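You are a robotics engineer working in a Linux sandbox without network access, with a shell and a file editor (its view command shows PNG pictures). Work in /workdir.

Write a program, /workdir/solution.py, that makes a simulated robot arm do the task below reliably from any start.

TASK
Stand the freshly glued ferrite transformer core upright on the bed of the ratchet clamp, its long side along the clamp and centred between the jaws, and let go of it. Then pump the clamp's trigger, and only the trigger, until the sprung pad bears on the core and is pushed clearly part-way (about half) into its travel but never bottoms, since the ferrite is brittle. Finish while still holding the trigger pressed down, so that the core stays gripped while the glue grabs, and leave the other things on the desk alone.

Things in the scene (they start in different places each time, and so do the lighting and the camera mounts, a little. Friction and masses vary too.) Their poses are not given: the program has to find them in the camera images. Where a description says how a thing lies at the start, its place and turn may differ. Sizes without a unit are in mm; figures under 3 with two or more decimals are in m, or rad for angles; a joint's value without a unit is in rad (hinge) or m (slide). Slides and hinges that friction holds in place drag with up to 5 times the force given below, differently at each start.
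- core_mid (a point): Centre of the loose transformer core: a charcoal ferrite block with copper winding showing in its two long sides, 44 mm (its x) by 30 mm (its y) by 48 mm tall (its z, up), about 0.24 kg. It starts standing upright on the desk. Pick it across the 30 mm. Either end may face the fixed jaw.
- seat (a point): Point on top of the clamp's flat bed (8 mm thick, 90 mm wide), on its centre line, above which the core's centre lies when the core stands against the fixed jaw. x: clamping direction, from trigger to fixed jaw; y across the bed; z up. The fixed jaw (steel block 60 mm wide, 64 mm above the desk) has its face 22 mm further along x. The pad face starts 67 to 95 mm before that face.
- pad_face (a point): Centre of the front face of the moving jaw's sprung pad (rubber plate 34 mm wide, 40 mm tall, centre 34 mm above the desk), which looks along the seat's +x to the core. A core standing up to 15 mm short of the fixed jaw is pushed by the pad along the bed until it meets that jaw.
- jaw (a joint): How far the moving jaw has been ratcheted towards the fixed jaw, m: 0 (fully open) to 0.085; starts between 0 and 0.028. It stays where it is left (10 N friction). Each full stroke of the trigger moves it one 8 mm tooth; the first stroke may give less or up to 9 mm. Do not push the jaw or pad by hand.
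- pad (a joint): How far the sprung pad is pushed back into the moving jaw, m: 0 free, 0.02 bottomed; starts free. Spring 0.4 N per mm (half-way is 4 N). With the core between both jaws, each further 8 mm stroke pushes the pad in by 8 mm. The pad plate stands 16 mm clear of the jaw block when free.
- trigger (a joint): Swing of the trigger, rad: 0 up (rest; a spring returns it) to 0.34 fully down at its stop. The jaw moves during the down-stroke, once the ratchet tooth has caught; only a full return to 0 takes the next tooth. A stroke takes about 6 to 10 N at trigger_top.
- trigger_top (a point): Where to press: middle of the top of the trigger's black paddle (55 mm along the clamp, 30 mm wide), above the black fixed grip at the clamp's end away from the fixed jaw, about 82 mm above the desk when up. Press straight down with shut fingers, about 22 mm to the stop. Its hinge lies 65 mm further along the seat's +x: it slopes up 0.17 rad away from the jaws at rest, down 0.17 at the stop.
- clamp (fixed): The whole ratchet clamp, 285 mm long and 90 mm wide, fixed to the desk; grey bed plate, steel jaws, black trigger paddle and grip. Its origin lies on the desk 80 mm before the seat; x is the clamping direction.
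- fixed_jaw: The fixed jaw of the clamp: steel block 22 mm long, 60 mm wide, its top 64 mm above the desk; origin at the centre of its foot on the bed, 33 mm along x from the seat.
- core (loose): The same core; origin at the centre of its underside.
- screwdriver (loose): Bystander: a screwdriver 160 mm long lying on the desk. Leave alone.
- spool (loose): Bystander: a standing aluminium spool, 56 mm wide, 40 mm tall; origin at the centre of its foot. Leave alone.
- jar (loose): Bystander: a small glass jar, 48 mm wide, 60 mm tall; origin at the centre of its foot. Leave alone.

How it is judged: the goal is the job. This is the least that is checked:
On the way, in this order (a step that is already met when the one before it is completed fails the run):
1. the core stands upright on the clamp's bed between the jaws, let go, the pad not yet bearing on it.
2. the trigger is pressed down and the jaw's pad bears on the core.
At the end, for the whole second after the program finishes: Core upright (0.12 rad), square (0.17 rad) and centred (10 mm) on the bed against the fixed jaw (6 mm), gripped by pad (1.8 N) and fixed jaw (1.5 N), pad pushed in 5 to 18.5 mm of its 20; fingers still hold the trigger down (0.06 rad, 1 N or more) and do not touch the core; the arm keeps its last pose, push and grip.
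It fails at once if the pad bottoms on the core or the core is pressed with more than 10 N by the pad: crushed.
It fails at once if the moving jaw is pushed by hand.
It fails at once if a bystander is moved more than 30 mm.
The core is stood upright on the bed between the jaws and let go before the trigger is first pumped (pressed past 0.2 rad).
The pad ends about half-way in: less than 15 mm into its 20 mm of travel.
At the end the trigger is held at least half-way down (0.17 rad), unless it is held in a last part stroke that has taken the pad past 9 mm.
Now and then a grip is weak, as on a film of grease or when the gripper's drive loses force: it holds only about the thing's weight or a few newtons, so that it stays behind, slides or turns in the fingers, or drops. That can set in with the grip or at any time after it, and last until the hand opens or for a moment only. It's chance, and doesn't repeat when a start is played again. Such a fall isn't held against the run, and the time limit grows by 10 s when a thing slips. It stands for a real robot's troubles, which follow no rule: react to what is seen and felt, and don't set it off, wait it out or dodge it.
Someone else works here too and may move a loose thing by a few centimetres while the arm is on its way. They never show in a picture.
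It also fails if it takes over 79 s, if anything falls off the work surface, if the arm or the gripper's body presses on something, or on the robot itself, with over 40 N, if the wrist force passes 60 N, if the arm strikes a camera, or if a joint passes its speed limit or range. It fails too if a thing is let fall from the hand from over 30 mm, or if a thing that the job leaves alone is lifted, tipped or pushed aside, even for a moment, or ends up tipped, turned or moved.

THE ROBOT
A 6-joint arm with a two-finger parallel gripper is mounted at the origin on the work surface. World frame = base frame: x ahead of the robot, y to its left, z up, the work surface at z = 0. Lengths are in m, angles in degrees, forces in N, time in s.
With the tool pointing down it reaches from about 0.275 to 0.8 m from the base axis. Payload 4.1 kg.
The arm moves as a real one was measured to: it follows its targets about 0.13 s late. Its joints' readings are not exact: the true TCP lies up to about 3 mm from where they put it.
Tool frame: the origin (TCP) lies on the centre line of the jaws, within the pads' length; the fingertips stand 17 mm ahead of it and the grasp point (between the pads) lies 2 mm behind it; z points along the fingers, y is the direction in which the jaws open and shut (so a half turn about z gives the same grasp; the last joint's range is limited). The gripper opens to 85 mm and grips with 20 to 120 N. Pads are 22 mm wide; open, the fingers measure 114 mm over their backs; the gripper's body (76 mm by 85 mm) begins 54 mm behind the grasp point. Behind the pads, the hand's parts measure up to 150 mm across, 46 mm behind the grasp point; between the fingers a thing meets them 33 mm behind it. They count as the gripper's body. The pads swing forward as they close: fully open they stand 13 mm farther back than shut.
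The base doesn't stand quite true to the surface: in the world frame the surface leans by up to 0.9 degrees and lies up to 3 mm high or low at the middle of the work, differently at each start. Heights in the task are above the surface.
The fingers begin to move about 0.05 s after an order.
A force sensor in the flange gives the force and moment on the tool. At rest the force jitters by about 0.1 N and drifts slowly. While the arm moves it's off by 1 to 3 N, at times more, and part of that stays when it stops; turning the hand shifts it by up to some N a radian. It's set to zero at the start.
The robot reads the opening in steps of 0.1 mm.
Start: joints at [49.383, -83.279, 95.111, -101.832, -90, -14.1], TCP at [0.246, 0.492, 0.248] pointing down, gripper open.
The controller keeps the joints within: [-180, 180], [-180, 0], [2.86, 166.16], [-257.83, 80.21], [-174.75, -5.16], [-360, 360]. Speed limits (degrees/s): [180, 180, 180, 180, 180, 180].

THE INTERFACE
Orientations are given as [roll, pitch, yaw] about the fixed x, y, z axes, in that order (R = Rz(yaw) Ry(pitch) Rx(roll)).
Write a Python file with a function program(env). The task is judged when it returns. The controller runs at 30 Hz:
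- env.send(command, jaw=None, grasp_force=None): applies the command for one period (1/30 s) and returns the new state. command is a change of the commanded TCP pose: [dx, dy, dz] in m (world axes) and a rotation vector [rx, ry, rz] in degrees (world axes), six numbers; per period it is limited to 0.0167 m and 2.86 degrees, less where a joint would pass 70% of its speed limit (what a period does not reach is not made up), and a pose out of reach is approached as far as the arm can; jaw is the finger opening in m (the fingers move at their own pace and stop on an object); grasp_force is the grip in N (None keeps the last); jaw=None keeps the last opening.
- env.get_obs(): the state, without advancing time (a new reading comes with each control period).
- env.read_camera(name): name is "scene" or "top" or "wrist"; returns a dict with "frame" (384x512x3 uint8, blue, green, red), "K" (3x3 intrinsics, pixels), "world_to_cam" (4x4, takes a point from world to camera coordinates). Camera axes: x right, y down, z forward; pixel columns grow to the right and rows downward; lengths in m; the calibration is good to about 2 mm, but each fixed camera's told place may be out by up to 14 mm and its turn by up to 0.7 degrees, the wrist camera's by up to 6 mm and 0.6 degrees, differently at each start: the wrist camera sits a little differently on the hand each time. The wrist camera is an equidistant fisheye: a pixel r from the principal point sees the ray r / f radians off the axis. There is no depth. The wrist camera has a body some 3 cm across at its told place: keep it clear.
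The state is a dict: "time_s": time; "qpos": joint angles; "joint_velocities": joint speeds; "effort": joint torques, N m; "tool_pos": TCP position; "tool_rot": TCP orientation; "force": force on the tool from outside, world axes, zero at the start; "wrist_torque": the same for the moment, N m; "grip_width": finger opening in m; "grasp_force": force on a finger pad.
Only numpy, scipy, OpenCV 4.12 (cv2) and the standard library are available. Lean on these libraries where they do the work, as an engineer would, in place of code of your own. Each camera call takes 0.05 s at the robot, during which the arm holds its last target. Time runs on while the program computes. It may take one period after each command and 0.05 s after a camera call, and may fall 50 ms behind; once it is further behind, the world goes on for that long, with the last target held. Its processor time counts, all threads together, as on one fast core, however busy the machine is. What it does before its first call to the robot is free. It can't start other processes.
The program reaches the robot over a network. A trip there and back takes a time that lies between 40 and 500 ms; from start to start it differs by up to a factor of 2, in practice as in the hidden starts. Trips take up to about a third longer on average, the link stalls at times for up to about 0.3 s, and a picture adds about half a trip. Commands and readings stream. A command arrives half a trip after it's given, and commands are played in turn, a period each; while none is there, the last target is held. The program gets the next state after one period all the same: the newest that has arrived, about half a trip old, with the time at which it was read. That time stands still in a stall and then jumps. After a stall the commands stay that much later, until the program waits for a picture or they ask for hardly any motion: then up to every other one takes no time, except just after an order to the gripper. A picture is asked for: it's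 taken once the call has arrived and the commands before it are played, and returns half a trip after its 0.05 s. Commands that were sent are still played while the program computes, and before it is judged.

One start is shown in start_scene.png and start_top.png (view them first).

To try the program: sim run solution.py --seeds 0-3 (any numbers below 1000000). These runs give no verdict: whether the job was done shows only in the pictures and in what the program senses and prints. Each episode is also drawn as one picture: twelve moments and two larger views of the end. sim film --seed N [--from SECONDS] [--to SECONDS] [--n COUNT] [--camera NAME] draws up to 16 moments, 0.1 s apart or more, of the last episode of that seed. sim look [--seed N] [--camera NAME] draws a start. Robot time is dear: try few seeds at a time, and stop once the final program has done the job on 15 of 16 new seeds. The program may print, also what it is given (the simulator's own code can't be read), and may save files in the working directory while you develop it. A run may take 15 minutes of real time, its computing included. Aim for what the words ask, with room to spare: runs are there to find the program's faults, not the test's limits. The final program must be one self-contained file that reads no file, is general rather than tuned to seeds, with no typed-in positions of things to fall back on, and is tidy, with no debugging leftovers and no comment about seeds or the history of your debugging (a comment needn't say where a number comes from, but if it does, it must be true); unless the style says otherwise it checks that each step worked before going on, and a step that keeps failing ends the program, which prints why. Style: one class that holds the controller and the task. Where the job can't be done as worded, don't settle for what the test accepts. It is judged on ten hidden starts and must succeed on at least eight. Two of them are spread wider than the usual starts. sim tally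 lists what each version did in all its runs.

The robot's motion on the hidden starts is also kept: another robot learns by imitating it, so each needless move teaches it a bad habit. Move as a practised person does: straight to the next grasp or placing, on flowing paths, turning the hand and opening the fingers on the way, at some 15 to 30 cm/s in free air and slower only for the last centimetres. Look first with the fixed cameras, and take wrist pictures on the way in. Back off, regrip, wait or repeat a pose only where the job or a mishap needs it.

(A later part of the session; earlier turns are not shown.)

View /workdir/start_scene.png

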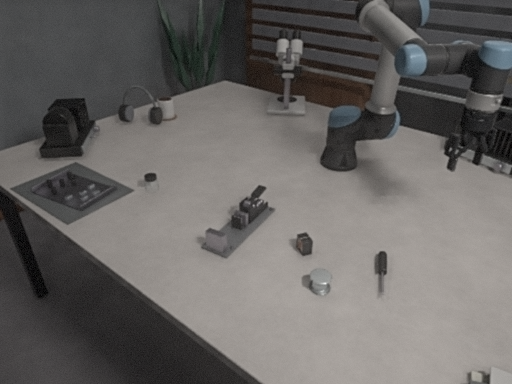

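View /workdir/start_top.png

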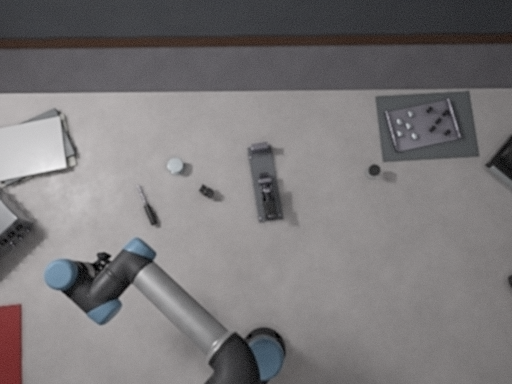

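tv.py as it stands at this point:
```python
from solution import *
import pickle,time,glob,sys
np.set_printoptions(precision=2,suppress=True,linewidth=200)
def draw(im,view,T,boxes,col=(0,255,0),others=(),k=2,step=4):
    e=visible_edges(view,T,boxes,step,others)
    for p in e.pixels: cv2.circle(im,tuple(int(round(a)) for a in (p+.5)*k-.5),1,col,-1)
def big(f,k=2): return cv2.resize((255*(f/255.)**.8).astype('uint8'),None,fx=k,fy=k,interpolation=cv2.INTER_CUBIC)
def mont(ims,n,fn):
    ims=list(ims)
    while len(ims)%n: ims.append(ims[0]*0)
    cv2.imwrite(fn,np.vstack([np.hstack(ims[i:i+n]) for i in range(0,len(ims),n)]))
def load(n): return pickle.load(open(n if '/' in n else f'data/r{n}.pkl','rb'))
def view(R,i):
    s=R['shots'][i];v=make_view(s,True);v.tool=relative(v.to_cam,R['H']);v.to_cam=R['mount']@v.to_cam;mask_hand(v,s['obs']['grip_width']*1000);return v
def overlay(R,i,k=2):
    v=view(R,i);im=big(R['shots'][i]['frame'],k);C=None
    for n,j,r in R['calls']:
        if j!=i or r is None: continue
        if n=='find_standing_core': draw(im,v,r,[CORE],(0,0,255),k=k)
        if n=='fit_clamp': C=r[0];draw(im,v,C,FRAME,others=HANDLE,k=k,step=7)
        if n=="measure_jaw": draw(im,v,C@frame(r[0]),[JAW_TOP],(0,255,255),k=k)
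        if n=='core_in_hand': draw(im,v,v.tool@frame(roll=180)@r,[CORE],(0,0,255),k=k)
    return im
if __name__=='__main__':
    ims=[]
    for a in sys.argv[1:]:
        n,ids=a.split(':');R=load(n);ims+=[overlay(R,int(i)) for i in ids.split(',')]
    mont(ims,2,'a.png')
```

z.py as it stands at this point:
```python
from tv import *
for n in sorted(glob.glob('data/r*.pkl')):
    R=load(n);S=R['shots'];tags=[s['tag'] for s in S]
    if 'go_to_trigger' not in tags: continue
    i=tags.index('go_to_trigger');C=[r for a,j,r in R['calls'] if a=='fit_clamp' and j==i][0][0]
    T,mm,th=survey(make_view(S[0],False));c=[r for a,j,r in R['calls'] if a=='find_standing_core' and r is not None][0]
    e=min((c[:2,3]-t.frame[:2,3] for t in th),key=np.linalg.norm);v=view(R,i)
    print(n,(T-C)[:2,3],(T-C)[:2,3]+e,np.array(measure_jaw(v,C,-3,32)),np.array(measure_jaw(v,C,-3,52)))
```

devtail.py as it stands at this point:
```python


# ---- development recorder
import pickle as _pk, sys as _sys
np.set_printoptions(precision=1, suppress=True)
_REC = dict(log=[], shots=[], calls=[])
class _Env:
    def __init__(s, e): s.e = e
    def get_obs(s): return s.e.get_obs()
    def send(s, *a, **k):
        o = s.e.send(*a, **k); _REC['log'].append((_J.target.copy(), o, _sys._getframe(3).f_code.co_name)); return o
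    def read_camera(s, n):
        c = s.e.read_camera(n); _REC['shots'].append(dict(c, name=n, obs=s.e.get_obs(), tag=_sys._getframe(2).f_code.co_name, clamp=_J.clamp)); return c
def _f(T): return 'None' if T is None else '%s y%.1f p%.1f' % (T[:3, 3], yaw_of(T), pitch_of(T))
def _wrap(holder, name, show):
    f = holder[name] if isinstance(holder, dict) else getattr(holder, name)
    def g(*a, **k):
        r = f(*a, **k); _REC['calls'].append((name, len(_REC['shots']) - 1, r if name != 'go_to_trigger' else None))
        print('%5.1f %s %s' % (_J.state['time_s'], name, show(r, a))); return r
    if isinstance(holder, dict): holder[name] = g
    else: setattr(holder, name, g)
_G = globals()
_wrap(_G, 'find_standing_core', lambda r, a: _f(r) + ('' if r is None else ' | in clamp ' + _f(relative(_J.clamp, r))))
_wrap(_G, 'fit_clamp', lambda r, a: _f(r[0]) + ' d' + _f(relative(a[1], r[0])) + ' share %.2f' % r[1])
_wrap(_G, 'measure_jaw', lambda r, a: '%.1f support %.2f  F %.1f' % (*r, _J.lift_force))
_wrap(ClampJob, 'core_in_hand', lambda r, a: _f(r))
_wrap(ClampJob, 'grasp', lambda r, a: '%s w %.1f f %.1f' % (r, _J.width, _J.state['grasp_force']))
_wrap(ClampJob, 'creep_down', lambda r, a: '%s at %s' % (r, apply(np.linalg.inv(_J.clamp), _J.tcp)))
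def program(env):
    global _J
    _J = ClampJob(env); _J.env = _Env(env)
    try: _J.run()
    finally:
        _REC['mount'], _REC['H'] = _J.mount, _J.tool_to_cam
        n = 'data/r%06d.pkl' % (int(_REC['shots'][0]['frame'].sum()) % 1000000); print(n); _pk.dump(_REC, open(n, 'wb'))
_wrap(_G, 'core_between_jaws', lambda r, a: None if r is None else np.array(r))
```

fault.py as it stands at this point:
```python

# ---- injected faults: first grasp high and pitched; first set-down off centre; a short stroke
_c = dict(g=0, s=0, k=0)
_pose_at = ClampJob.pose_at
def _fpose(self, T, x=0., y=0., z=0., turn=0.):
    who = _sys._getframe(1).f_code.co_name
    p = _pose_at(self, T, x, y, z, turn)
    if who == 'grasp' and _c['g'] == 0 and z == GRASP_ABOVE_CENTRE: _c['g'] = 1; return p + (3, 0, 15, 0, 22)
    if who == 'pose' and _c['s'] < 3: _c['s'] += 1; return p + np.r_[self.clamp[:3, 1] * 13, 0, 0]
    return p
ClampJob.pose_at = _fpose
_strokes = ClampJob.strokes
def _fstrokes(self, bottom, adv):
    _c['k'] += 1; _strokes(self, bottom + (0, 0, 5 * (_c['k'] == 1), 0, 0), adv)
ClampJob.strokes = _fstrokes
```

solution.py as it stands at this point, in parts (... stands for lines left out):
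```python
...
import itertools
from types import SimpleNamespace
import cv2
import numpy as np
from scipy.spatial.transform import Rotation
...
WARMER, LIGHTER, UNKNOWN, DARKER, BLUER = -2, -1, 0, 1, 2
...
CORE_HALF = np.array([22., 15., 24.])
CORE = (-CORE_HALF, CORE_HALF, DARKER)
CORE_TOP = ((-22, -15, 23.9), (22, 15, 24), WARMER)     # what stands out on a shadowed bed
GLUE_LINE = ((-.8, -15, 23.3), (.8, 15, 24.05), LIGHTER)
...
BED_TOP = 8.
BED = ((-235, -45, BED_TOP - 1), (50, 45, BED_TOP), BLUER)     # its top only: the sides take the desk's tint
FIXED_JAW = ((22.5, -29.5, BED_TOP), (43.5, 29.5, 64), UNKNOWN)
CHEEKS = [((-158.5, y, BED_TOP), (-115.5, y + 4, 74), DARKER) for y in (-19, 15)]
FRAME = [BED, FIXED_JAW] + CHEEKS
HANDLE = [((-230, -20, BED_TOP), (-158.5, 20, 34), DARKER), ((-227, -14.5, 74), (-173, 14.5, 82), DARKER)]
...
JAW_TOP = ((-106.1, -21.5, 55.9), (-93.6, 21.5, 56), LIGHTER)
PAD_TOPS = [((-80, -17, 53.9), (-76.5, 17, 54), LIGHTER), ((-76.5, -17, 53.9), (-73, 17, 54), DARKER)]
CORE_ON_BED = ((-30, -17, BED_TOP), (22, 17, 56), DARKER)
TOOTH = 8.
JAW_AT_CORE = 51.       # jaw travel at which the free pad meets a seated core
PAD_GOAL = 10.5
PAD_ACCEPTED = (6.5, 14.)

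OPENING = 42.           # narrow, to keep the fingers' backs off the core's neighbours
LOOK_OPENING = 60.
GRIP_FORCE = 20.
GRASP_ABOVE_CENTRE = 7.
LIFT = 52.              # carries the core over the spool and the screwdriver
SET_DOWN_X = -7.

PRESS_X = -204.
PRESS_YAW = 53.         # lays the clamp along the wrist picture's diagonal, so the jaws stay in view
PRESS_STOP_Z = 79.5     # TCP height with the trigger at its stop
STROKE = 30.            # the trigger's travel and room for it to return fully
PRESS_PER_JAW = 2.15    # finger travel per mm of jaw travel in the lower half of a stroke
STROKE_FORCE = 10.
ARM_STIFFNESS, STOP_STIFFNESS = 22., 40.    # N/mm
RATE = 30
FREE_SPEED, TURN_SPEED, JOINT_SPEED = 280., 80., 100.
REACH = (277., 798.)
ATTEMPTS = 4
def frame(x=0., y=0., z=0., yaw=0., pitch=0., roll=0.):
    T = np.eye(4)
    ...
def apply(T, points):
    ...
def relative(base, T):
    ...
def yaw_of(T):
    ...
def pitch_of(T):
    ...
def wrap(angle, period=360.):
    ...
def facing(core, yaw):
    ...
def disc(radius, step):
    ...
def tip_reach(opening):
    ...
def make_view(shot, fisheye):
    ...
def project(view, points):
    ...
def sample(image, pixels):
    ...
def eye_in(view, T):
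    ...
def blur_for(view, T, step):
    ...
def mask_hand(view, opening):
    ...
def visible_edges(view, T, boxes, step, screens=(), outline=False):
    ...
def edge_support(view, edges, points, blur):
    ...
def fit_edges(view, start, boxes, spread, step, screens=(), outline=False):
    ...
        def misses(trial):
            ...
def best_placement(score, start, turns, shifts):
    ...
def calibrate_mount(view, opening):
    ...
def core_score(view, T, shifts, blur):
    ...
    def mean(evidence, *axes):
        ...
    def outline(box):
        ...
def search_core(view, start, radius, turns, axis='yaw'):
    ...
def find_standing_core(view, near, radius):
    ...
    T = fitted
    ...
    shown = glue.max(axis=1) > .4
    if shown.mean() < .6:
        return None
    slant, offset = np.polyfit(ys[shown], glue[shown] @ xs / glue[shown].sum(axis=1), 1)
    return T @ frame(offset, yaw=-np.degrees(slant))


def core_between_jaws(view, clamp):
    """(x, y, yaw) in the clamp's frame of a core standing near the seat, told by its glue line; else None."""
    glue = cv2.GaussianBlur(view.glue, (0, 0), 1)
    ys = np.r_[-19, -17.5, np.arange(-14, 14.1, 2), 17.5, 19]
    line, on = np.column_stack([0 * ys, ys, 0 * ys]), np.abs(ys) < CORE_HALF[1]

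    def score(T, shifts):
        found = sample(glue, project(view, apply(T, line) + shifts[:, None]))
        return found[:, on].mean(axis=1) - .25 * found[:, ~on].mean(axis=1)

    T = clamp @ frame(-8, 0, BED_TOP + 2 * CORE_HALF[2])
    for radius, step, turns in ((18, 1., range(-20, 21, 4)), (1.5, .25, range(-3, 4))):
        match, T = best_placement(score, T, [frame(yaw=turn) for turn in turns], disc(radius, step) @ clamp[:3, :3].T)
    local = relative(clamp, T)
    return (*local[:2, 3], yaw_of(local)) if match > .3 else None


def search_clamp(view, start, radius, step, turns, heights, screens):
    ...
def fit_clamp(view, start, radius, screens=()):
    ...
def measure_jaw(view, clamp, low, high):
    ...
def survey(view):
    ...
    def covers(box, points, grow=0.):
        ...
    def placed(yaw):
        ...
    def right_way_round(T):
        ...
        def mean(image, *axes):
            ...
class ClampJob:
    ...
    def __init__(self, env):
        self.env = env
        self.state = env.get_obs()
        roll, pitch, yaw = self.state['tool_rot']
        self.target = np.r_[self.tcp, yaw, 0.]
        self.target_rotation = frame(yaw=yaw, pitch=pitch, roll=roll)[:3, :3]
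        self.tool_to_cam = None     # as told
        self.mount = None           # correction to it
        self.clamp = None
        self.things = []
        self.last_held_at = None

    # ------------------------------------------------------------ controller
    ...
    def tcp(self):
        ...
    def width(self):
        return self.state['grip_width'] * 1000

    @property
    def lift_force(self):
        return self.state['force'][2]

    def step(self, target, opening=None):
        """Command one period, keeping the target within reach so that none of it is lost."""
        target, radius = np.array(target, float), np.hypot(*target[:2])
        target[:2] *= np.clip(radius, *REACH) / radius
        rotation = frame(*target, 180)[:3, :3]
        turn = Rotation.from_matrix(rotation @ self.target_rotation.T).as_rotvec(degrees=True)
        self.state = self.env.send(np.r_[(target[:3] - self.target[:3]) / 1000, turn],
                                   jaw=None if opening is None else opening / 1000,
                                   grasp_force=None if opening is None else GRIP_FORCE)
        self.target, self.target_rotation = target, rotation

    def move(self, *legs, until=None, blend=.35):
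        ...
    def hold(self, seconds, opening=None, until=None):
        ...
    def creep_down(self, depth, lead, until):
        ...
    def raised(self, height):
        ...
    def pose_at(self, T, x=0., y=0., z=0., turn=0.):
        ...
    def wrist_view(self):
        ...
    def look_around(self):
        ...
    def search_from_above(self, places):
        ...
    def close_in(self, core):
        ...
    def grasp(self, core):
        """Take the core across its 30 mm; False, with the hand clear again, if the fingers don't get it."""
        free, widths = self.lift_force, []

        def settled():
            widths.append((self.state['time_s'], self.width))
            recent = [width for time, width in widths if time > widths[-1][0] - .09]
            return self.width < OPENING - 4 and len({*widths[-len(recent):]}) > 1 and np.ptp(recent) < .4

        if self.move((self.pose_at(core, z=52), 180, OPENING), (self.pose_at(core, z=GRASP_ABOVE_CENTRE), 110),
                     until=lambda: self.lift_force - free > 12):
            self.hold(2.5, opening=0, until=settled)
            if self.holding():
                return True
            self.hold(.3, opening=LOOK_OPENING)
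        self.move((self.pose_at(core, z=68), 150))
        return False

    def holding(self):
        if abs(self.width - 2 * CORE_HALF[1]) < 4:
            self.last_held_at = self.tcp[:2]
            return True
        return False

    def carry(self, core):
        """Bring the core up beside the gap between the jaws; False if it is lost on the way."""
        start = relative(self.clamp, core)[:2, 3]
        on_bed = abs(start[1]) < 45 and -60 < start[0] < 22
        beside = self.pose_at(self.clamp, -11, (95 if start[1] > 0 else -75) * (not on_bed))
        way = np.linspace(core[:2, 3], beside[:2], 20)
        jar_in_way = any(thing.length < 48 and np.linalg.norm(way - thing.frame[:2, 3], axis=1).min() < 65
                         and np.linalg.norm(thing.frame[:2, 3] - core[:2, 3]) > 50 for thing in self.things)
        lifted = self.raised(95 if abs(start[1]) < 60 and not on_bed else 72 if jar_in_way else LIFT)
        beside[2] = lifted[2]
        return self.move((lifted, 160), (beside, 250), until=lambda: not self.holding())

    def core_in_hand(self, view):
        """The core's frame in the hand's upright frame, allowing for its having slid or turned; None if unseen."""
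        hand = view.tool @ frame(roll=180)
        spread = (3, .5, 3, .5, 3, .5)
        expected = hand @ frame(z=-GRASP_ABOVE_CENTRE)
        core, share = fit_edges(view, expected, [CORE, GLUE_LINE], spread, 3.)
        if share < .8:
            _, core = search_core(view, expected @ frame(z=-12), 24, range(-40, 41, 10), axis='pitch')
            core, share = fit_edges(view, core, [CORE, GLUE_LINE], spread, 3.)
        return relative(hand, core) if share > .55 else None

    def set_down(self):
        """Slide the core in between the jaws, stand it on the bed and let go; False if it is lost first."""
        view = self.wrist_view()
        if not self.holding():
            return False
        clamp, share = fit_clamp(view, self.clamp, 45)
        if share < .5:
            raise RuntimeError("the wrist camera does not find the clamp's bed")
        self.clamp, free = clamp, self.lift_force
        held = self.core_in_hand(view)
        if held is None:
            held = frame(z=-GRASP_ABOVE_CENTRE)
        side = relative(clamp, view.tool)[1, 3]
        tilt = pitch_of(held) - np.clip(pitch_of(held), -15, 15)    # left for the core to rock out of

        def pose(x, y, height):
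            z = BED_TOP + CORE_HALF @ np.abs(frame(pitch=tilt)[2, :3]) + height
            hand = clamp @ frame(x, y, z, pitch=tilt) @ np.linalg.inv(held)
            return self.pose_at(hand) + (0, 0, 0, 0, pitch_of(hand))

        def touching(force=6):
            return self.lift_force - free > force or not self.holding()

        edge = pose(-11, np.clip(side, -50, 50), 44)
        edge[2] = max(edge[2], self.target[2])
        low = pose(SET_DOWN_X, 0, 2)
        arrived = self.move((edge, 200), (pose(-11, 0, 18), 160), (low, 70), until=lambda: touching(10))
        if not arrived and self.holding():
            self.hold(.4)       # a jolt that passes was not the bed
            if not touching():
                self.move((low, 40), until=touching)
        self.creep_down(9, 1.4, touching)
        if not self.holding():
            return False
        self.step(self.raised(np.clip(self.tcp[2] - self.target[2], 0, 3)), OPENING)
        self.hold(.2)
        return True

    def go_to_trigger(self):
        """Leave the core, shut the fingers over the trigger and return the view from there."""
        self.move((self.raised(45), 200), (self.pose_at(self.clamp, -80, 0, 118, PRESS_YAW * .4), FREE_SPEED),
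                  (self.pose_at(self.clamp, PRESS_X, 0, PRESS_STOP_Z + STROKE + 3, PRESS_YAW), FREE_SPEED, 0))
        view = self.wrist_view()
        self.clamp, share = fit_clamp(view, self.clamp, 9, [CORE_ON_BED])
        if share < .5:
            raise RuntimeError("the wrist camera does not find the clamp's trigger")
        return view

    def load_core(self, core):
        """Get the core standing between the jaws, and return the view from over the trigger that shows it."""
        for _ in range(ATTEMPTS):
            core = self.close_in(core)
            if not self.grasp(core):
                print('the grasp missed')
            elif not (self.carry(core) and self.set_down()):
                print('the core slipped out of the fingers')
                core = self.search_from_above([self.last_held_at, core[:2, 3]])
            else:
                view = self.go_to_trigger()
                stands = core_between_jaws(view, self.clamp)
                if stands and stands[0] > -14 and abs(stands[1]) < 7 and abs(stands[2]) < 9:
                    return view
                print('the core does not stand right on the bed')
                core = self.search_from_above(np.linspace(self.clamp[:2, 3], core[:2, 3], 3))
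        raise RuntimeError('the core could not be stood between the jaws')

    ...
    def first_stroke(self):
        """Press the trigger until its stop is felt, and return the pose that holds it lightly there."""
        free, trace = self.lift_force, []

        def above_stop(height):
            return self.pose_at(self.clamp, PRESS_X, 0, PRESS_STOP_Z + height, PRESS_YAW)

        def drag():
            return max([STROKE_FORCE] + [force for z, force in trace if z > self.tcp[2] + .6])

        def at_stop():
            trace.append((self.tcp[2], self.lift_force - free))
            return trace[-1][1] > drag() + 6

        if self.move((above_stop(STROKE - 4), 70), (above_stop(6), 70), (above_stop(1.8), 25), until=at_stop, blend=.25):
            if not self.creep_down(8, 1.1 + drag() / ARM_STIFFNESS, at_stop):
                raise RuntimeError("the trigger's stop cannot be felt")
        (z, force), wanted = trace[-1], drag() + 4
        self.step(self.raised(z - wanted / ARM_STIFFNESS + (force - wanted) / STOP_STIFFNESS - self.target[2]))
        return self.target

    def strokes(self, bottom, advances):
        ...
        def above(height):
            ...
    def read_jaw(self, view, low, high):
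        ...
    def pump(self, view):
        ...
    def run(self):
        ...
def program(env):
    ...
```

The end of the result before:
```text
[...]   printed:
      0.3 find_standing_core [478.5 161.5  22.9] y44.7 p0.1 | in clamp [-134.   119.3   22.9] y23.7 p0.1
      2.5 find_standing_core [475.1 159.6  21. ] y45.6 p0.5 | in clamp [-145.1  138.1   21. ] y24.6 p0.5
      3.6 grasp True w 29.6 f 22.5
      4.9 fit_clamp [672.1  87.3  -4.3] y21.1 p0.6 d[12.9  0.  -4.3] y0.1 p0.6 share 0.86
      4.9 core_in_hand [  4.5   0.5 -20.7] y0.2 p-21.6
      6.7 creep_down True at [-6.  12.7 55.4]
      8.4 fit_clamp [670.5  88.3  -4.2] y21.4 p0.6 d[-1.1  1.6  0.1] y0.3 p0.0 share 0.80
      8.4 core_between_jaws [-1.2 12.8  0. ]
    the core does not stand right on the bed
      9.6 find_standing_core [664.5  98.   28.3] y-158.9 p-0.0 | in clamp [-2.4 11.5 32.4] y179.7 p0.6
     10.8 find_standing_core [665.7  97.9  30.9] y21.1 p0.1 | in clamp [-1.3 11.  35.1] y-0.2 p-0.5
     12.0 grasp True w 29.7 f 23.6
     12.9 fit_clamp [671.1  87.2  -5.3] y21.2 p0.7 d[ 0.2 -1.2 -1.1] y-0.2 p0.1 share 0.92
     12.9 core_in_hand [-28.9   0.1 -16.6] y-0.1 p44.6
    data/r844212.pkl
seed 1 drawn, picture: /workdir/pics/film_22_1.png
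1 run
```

```bash
cd /workdir; python3 tv.py 844212:3,7; cat > z.py <<'E'
from tv import *
for n in sorted(glob.glob('data/r*.pkl')):
    R=load(n)
    for i,s in enumerate(R['shots']):
        if s['tag']!='set_down': continue
        v=view(R,i);hand=v.tool@frame(roll=180);E=hand@frame(z=-7);sp=(3,.5,3,.5,3,.5);o=[]
        for st in (E,search_core(v,E@frame(z=-12),24,range(-40,41,10),axis='pitch')[1]):
            c,sh=fit_edges(v,st,[CORE,GLUE_LINE],sp,3.);h=relative(hand,c)
            g=sample(v.glue,project(v,apply(c,np.dstack(np.broadcast_arrays(np.arange(-1.5,1.6,.5),np.arange(-3,10,2)[:,None],24.))))).max(1).mean()
            o.append('%s p%.0f sh %.2f sc %.2f g %.2f'%(h[[0,2],3],pitch_of(h),sh,core_score(v,c,np.zeros((1,3)),1)[0],g))
        print(n,i,*o,sep=' | ')
E
OMP_NUM_THREADS=1 python3 z.py
```

View /workdir/a.png

```text
data/r104708.pkl | 5 | [-0.78 -8.03] p-1 sh 0.97 sc 0.92 g 1.00 | [-1.02 -8.4 ] p-1 sh 0.96 sc 0.92 g 1.00
data/r124442.pkl | 5 | [-0.75 -7.51] p-0 sh 0.97 sc 0.87 g 1.00 | [-0.9  -7.73] p-0 sh 0.97 sc 0.87 g 1.00
data/r223317.pkl | 3 | [-0.8  -6.58] p1 sh 0.97 sc 0.86 g 0.97 | [ -8.66 -20.66] p-10 sh 0.68 sc 0.72 g 1.00
data/r247719.pkl | 3 | [-0.69 -7.35] p1 sh 1.00 sc 0.88 g 1.00 | [-1.45 -8.48] p-1 sh 0.96 sc 0.89 g 1.00
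data/r285839.pkl | 3 | [-0.56 -7.11] p0 sh 1.00 sc 0.88 g 1.00 | [-0.62 -7.27] p0 sh 0.97 sc 0.88 g 1.00
data/r324366.pkl | 3 | [-0.39 -6.21] p-0 sh 0.92 sc 0.87 g 0.93 | [ -8.67 -22.31] p-11 sh 0.74 sc 0.74 g 1.00
data/r366081.pkl | 5 | [-0.22 -6.83] p0 sh 1.00 sc 0.73 g 0.87 | [-0.22 -6.83] p0 sh 1.00 sc 0.73 g 0.87
data/r519993.pkl | 3 | [-1.05 -8.25] p-0 sh 0.97 sc 0.88 g 1.00 | [-1.05 -8.29] p-0 sh 0.97 sc 0.88 g 1.00
data/r651670.pkl | 3 | [ 0.23 -6.36] p0 sh 0.98 sc 0.87 g 0.97 | [ -7.49 -21.23] p-10 sh 0.66 sc 0.73 g 1.00
data/r676373.pkl | 3 | [-1.22 -6.7 ] p-0 sh 0.94 sc 0.92 g 1.00 | [-1.29 -6.82] p-1 sh 0.97 sc 0.92 g 1.00
data/r728177.pkl | 3 | [-1.24 -7.34] p0 sh 1.00 sc 0.90 g 1.00 | [-1.39 -7.56] p0 sh 0.96 sc 0.91 g 1.00
data/r753943.pkl | 3 | [-1.08 -7.65] p-0 sh 0.99 sc 0.95 g 1.00 | [-1.3  -8.06] p-1 sh 0.97 sc 0.96 g 1.00
data/r804777.pkl | 3 | [-0.53 -6.79] p1 sh 0.97 sc 0.88 g 1.00 | [-0.66 -7.12] p0 sh 0.98 sc 0.88 g 1.00
data/r818061.pkl | 3 | [-0.06 -6.39] p-0 sh 0.98 sc 0.86 g 1.00 | [-0.47 -6.89] p-0 sh 0.98 sc 0.85 g 1.00
data/r834701.pkl | 3 | [ 0.02 -6.77] p0 sh 1.00 sc 0.97 g 1.00 | [ -9.03 -23.9 ] p-12 sh 0.74 sc 0.90 g 1.00
data/r844212.pkl | 3 | [ 0.05 -6.57] p0 sh 0.47 sc 0.15 g 0.05 | [  4.54 -20.69] p-22 sh 0.93 sc 1.02 g 1.00
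data/r844212.pkl | 7 | [ -1.83 -10.2 ] p-0 sh 0.80 sc 0.64 g 1.00 | [-28.94 -16.64] p45 sh 0.80 sc 0.68 g 1.00
data/r972441.pkl | 3 | [-0.24 -6.  ] p0 sh 1.00 sc 0.93 g 1.00 | [-0.23 -5.99] p0 sh 1.00 sc 0.93 g 1.00
```

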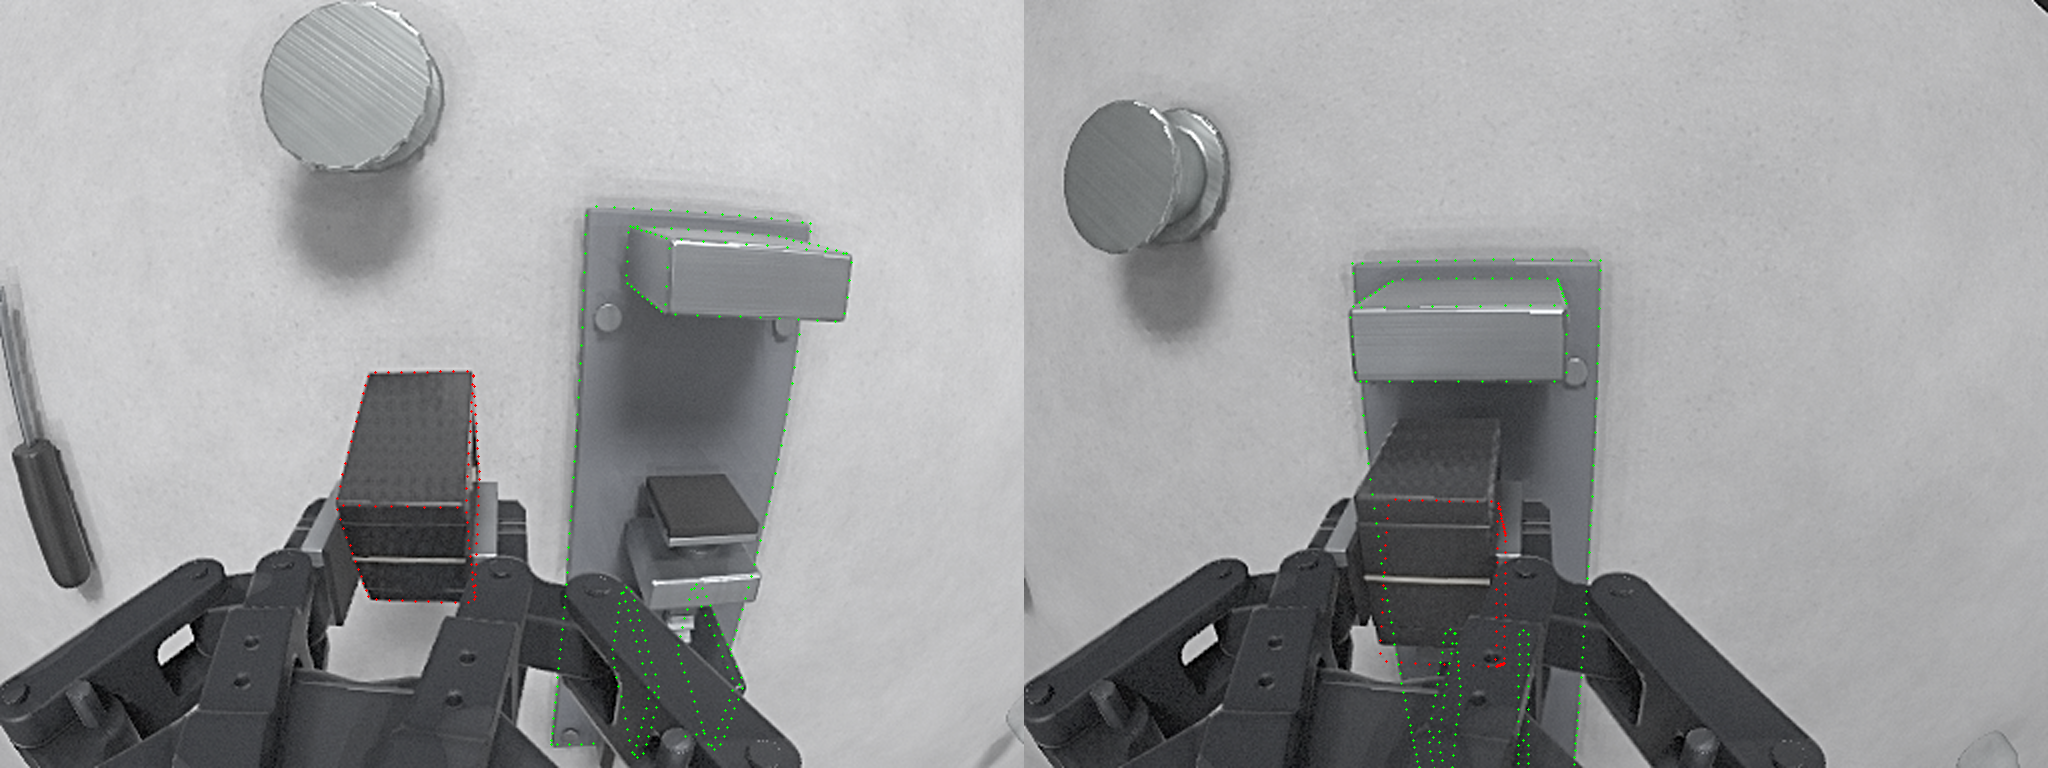

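```bash
cd /workdir; python3 - <<'E'
s=open('solution.py').read()
def rep(a,b):
    global s
    assert s.count(a)==1,(s.count(a),a); s=s.replace(a,b)
def between(a,b,new):
    global s
    i=s.index(a);j=s.index(b,i);s=s[:i]+new+s[j:]
rep("def core_between_jaws(",'''def core_in_hand(view):
    """The held core's frame in the hand's upright frame, allowing for its having slid or turned; else None."""
    def fit(start):
        return fit_edges(view, start, [CORE, GLUE_LINE], (3, .5, 3, .5, 3, .5), 3.)

    hand = view.tool @ frame(roll=180)
    core, share = fit(hand @ frame(z=-GRASP_ABOVE_CENTRE))
    if share < .88:
        starts = [hand @ frame(z=-GRASP_ABOVE_CENTRE - slide, pitch=pitch)
                  for slide in (0, 9, 18, 27) for pitch in (-24, -8, 8, 24)]
        fits = [fit(search_core(view, start, 5, (-4, 4), axis='pitch')[1]) for start in starts]
        core, share = max([(core, share)] + fits, key=lambda result: result[1])
    held = relative(hand, core)
    return held if share > .8 and abs(held[0, 3]) < 16 else None


def core_between_jaws(''')
rep("        self.last_held_at = None\n","        self.last_held_at = None\n        self.free_force = 0.        # what lift_force last read with the hand touching nothing\n")
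rep("free, widths = self.lift_force, []","self.free_force, widths = self.lift_force, []")
rep("until=lambda: self.lift_force - free > 12","until=lambda: self.push > 12")
rep('''    def step(self''','''    @property
    def push(self):
        """How hard the hand presses down."""
        return self.lift_force - self.free_force

    def step(self''')
rep("free, trace = self.lift_force, []","self.free_force, trace = self.lift_force, []")
rep("trace.append((self.tcp[2], self.lift_force - free))","trace.append((self.tcp[2], self.push))")
between("    def carry(","    def go_to_trigger",'''    def carry(self, core):
        """Bring the core up beside the gap between the jaws; False if it is lost on the way."""
        side = relative(self.clamp, core)[1, 3]
        beside = self.pose_at(self.clamp, ENTRY_X, 95 if side > 0 else -75)
        way = np.linspace(core[:2, 3], beside[:2], 20)
        jar_in_way = any(thing.length < 48 and np.linalg.norm(way - thing.frame[:2, 3], axis=1).min() < 65
                         and np.linalg.norm(thing.frame[:2, 3] - core[:2, 3]) > 50 for thing in self.things)
        lifted = self.raised(LIFT_OVER_CLAMP if abs(side) < 60 else LIFT_OVER_JAR if jar_in_way else LIFT)
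        beside[2] = lifted[2]
        return self.move((lifted, 160), (beside, 250), until=lambda: not self.holding())

    def seating_pose(self, held, x, y, height):
        """The hand pose that holds the core over the bed; a tilt too great for the hand is left to rock out."""
        tilt = pitch_of(held) - np.clip(pitch_of(held), -15, 15)
        z = BED_TOP + CORE_HALF @ np.abs(frame(pitch=tilt)[2, :3]) + height
        hand = self.clamp @ frame(x, y, z, pitch=tilt) @ np.linalg.inv(held)
        return self.pose_at(hand) + (0, 0, 0, 0, pitch_of(hand))

    def bring_to_seat(self, core):
        """Take the grasped core in between the jaws from the side and stand it there; False if it is lost."""
        held = frame(z=-GRASP_ABOVE_CENTRE)
        x, y = relative(self.clamp, core)[:2, 3]
        if -60 < x < 22 and abs(y) < 45:    # already on the bed
            return self.set_down(held, (self.raised(10), 60), (self.seating_pose(held, ENTRY_X, 0, 10), 80))
        if not self.carry(core):
            return False
        view = self.wrist_view()
        if not self.holding():
            return False
        self.free_force = self.lift_force
        self.clamp, share = fit_clamp(view, self.clamp, 45)
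        if share < .5:
            raise RuntimeError("the wrist camera does not find the clamp's bed")
        seen = core_in_hand(view)
        held = held if seen is None else seen
        edge = self.seating_pose(held, ENTRY_X, np.copysign(50, y), LIFT - BED_TOP)
        edge[2] = max(edge[2], self.target[2])
        return self.set_down(held, (edge, 200), (self.seating_pose(held, ENTRY_X, 0, 18), 160))

    def set_down(self, held, *approach):
        """Follow the approach, lower the core until the bed is felt and let go; False if it is lost first."""
        def touching(force=6):
            return self.push > force or not self.holding()

        low = self.seating_pose(held, SET_DOWN_X, 0, 2)
        if not self.move(*approach, (low, 70), until=lambda: touching(10)) and self.holding():
            self.hold(.4)       # a jolt that passes was not the bed
            if not touching():
                self.move((low, 40), until=touching)
        self.creep_down(9, 1.4, touching)
        if not self.holding():
            return False
        self.step(self.raised(np.clip(self.tcp[2] - self.target[2], 0, 3)), OPENING)
        self.hold(.2)
        return True

''')
rep("elif not (self.carry(core) and self.set_down()):","elif not self.bring_to_seat(core):")
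rep("SET_DOWN_X = -7.","LIFT_OVER_JAR, LIFT_OVER_CLAMP = 72., 95.\nENTRY_X = -11.          # middle of the narrowest gap that the jaws start with\nSET_DOWN_X = -7.")
open('solution.py','w').write(s)
E
sed -i "s/_wrap(ClampJob, 'core_in_hand'/_wrap(_G, 'core_in_hand'/" devtail.py
sed -i "s/who == 'pose' and/who == 'seating_pose' and/" fault.py
cat > z.py <<'E'
from tv import *
import solution
src=open('solution.py').read().replace("if share < .88:","share=0\n    if 1:");G={};exec(src,G)
for n in sorted(glob.glob('data/r*.pkl')):
    R=load(n)
    for i,s in enumerate(R['shots']):
        if s['tag']!='set_down': continue
        v=view(R,i);t=time.process_time();h=G['core_in_hand'](v);print(n,i,None if h is None else (h[[0,2],3],round(pitch_of(h))),round(time.process_time()-t,2))
E
OMP_NUM_THREADS=1 python3 z.py; cat solution.py devtail.py fault.py > devf.py;  sim run devf.py --seeds 1 | cut -c1-170
```

```text
data/r104708.pkl 5 (array([-0.92, -8.27]), -1) 0.95
data/r124442.pkl 5 (array([-0.68, -7.43]), 0) 0.89
data/r223317.pkl 3 (array([-0.52, -6.24]), 1) 0.87
data/r247719.pkl 3 (array([-0.64, -7.35]), 1) 0.91
data/r285839.pkl 3 (array([-0.57, -7.11]), 0) 0.91
data/r324366.pkl 3 (array([-0.11, -5.78]), 0) 0.88
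data/r366081.pkl 5 (array([-0.25, -6.95]), 0) 0.84
data/r519993.pkl 3 (array([-1.36, -8.88]), -1) 0.87
data/r651670.pkl 3 (array([ 0.3 , -6.38]), 0) 0.85
data/r676373.pkl 3 (array([-1.5 , -7.19]), -1) 0.84
data/r728177.pkl 3 (array([-1.42, -7.46]), 1) 0.85
data/r753943.pkl 3 (array([-1.33, -8.1 ]), -1) 0.84
data/r804777.pkl 3 (array([-0.46, -6.74]), 0) 0.84
data/r818061.pkl 3 (array([-0.05, -6.12]), 0) 0.83
data/r834701.pkl 3 (array([-0.02, -6.9 ]), 0) 0.63
data/r844212.pkl 3 (array([  4.59, -20.47]), -21) 0.64
data/r844212.pkl 7 None 0.78
data/r972441.pkl 3 (array([-0.35, -6.14]), 0) 0.92
seed 1: ran (23.12 s, 0.8 s of it while the program computed)
  peaks (forces smoothed over 0.04 s; joint_speed as a share of its limit): {'wrist_N': 26.42, 'joint_speed': 0.48}
  printed:
      0.3 find_standing_core [478.5 161.5  22.9] y44.7 p0.1 | in clamp [-134.   119.3   22.9] y23.7 p0.1
      2.5 find_standing_core [475.1 159.6  20.9] y45.6 p0.5 | in clamp [-145.1  138.1   20.9] y24.6 p0.5
      3.6 grasp True w 29.6 f 22.5
      4.9 fit_clamp [672.1  87.2  -4.2] y21.1 p0.6 d[12.9 -0.  -4.2] y0.1 p0.6 share 0.86
      4.9 core_in_hand [  4.6   0.5 -20.4] y0.2 p-21.3
      6.9 creep_down True at [-6.1 12.6 55.2]
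      8.6 fit_clamp [670.5  88.3  -4.3] y21.4 p0.6 d[-1.1  1.6 -0.1] y0.3 p0.0 share 0.80
      8.6 core_between_jaws [-1.3 12.5 -0. ]
    the core does not stand right on the bed
      9.8 find_standing_core [664.6  97.7  28.3] y-159.1 p0.0 | in clamp [-2.5 11.2 32.5] y179.5 p0.6
     11.1 find_standing_core [665.4  97.8  30.4] y21.3 p0.1 | in clamp [-1.6 11.  34.6] y-0.0 p-0.5
     12.2 grasp True w 29.7 f 23.4
     13.2 creep_down True at [-7.2  0.  41.9]
     14.8 fit_clamp [670.6  88.4  -4. ] y21.3 p0.5 d[0.1 0.  0.3] y-0.0 p-0.1 share 0.81
     14.8 core_between_jaws [-6.5  2.  -0. ]
     14.8 fit_clamp [670.6  88.5  -3.9] y21.3 p0.4 d[0.  0.1 0.2] y0.0 p-0.1 share 0.81
     14.8 measure_jaw 20.6 support 0.52  F 0.1
     16.4 creep_down True at [-203.9   -0.4   79.1]
     16.6 fit_clamp [670.8  88.8  -3.5] y21.4 p0.4 d[0.3 0.3 0.4] y0.0 p-0.0 share 0.85
     16.6 measure_jaw 27.4 support 0.47  F 18.8
     20.5 fit_clamp [670.9  88.8  -3.3] y21.4 p0.4 d[ 0.  -0.   0.2] y0.0 p-0.0 share 0.84
     20.5 measure_jaw 50.0 support 0.49  F 7.6
     21.8 fit_clamp [670.8  88.8  -3.4] y21.3 p0.4 d[-0.  -0.  -0.1] y-0.0 p0.0 share 0.82
     21.8 measure_jaw 59.6 support 0.51  F 15.7
     21.8 core_between_jaws [0.8 1.  0. ]
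    done: the pad is 8.6 mm in and the trigger is held down
    data/r844212.pkl
seed 1 drawn, picture: /workdir/pics/film_23_1.png
1 run
```

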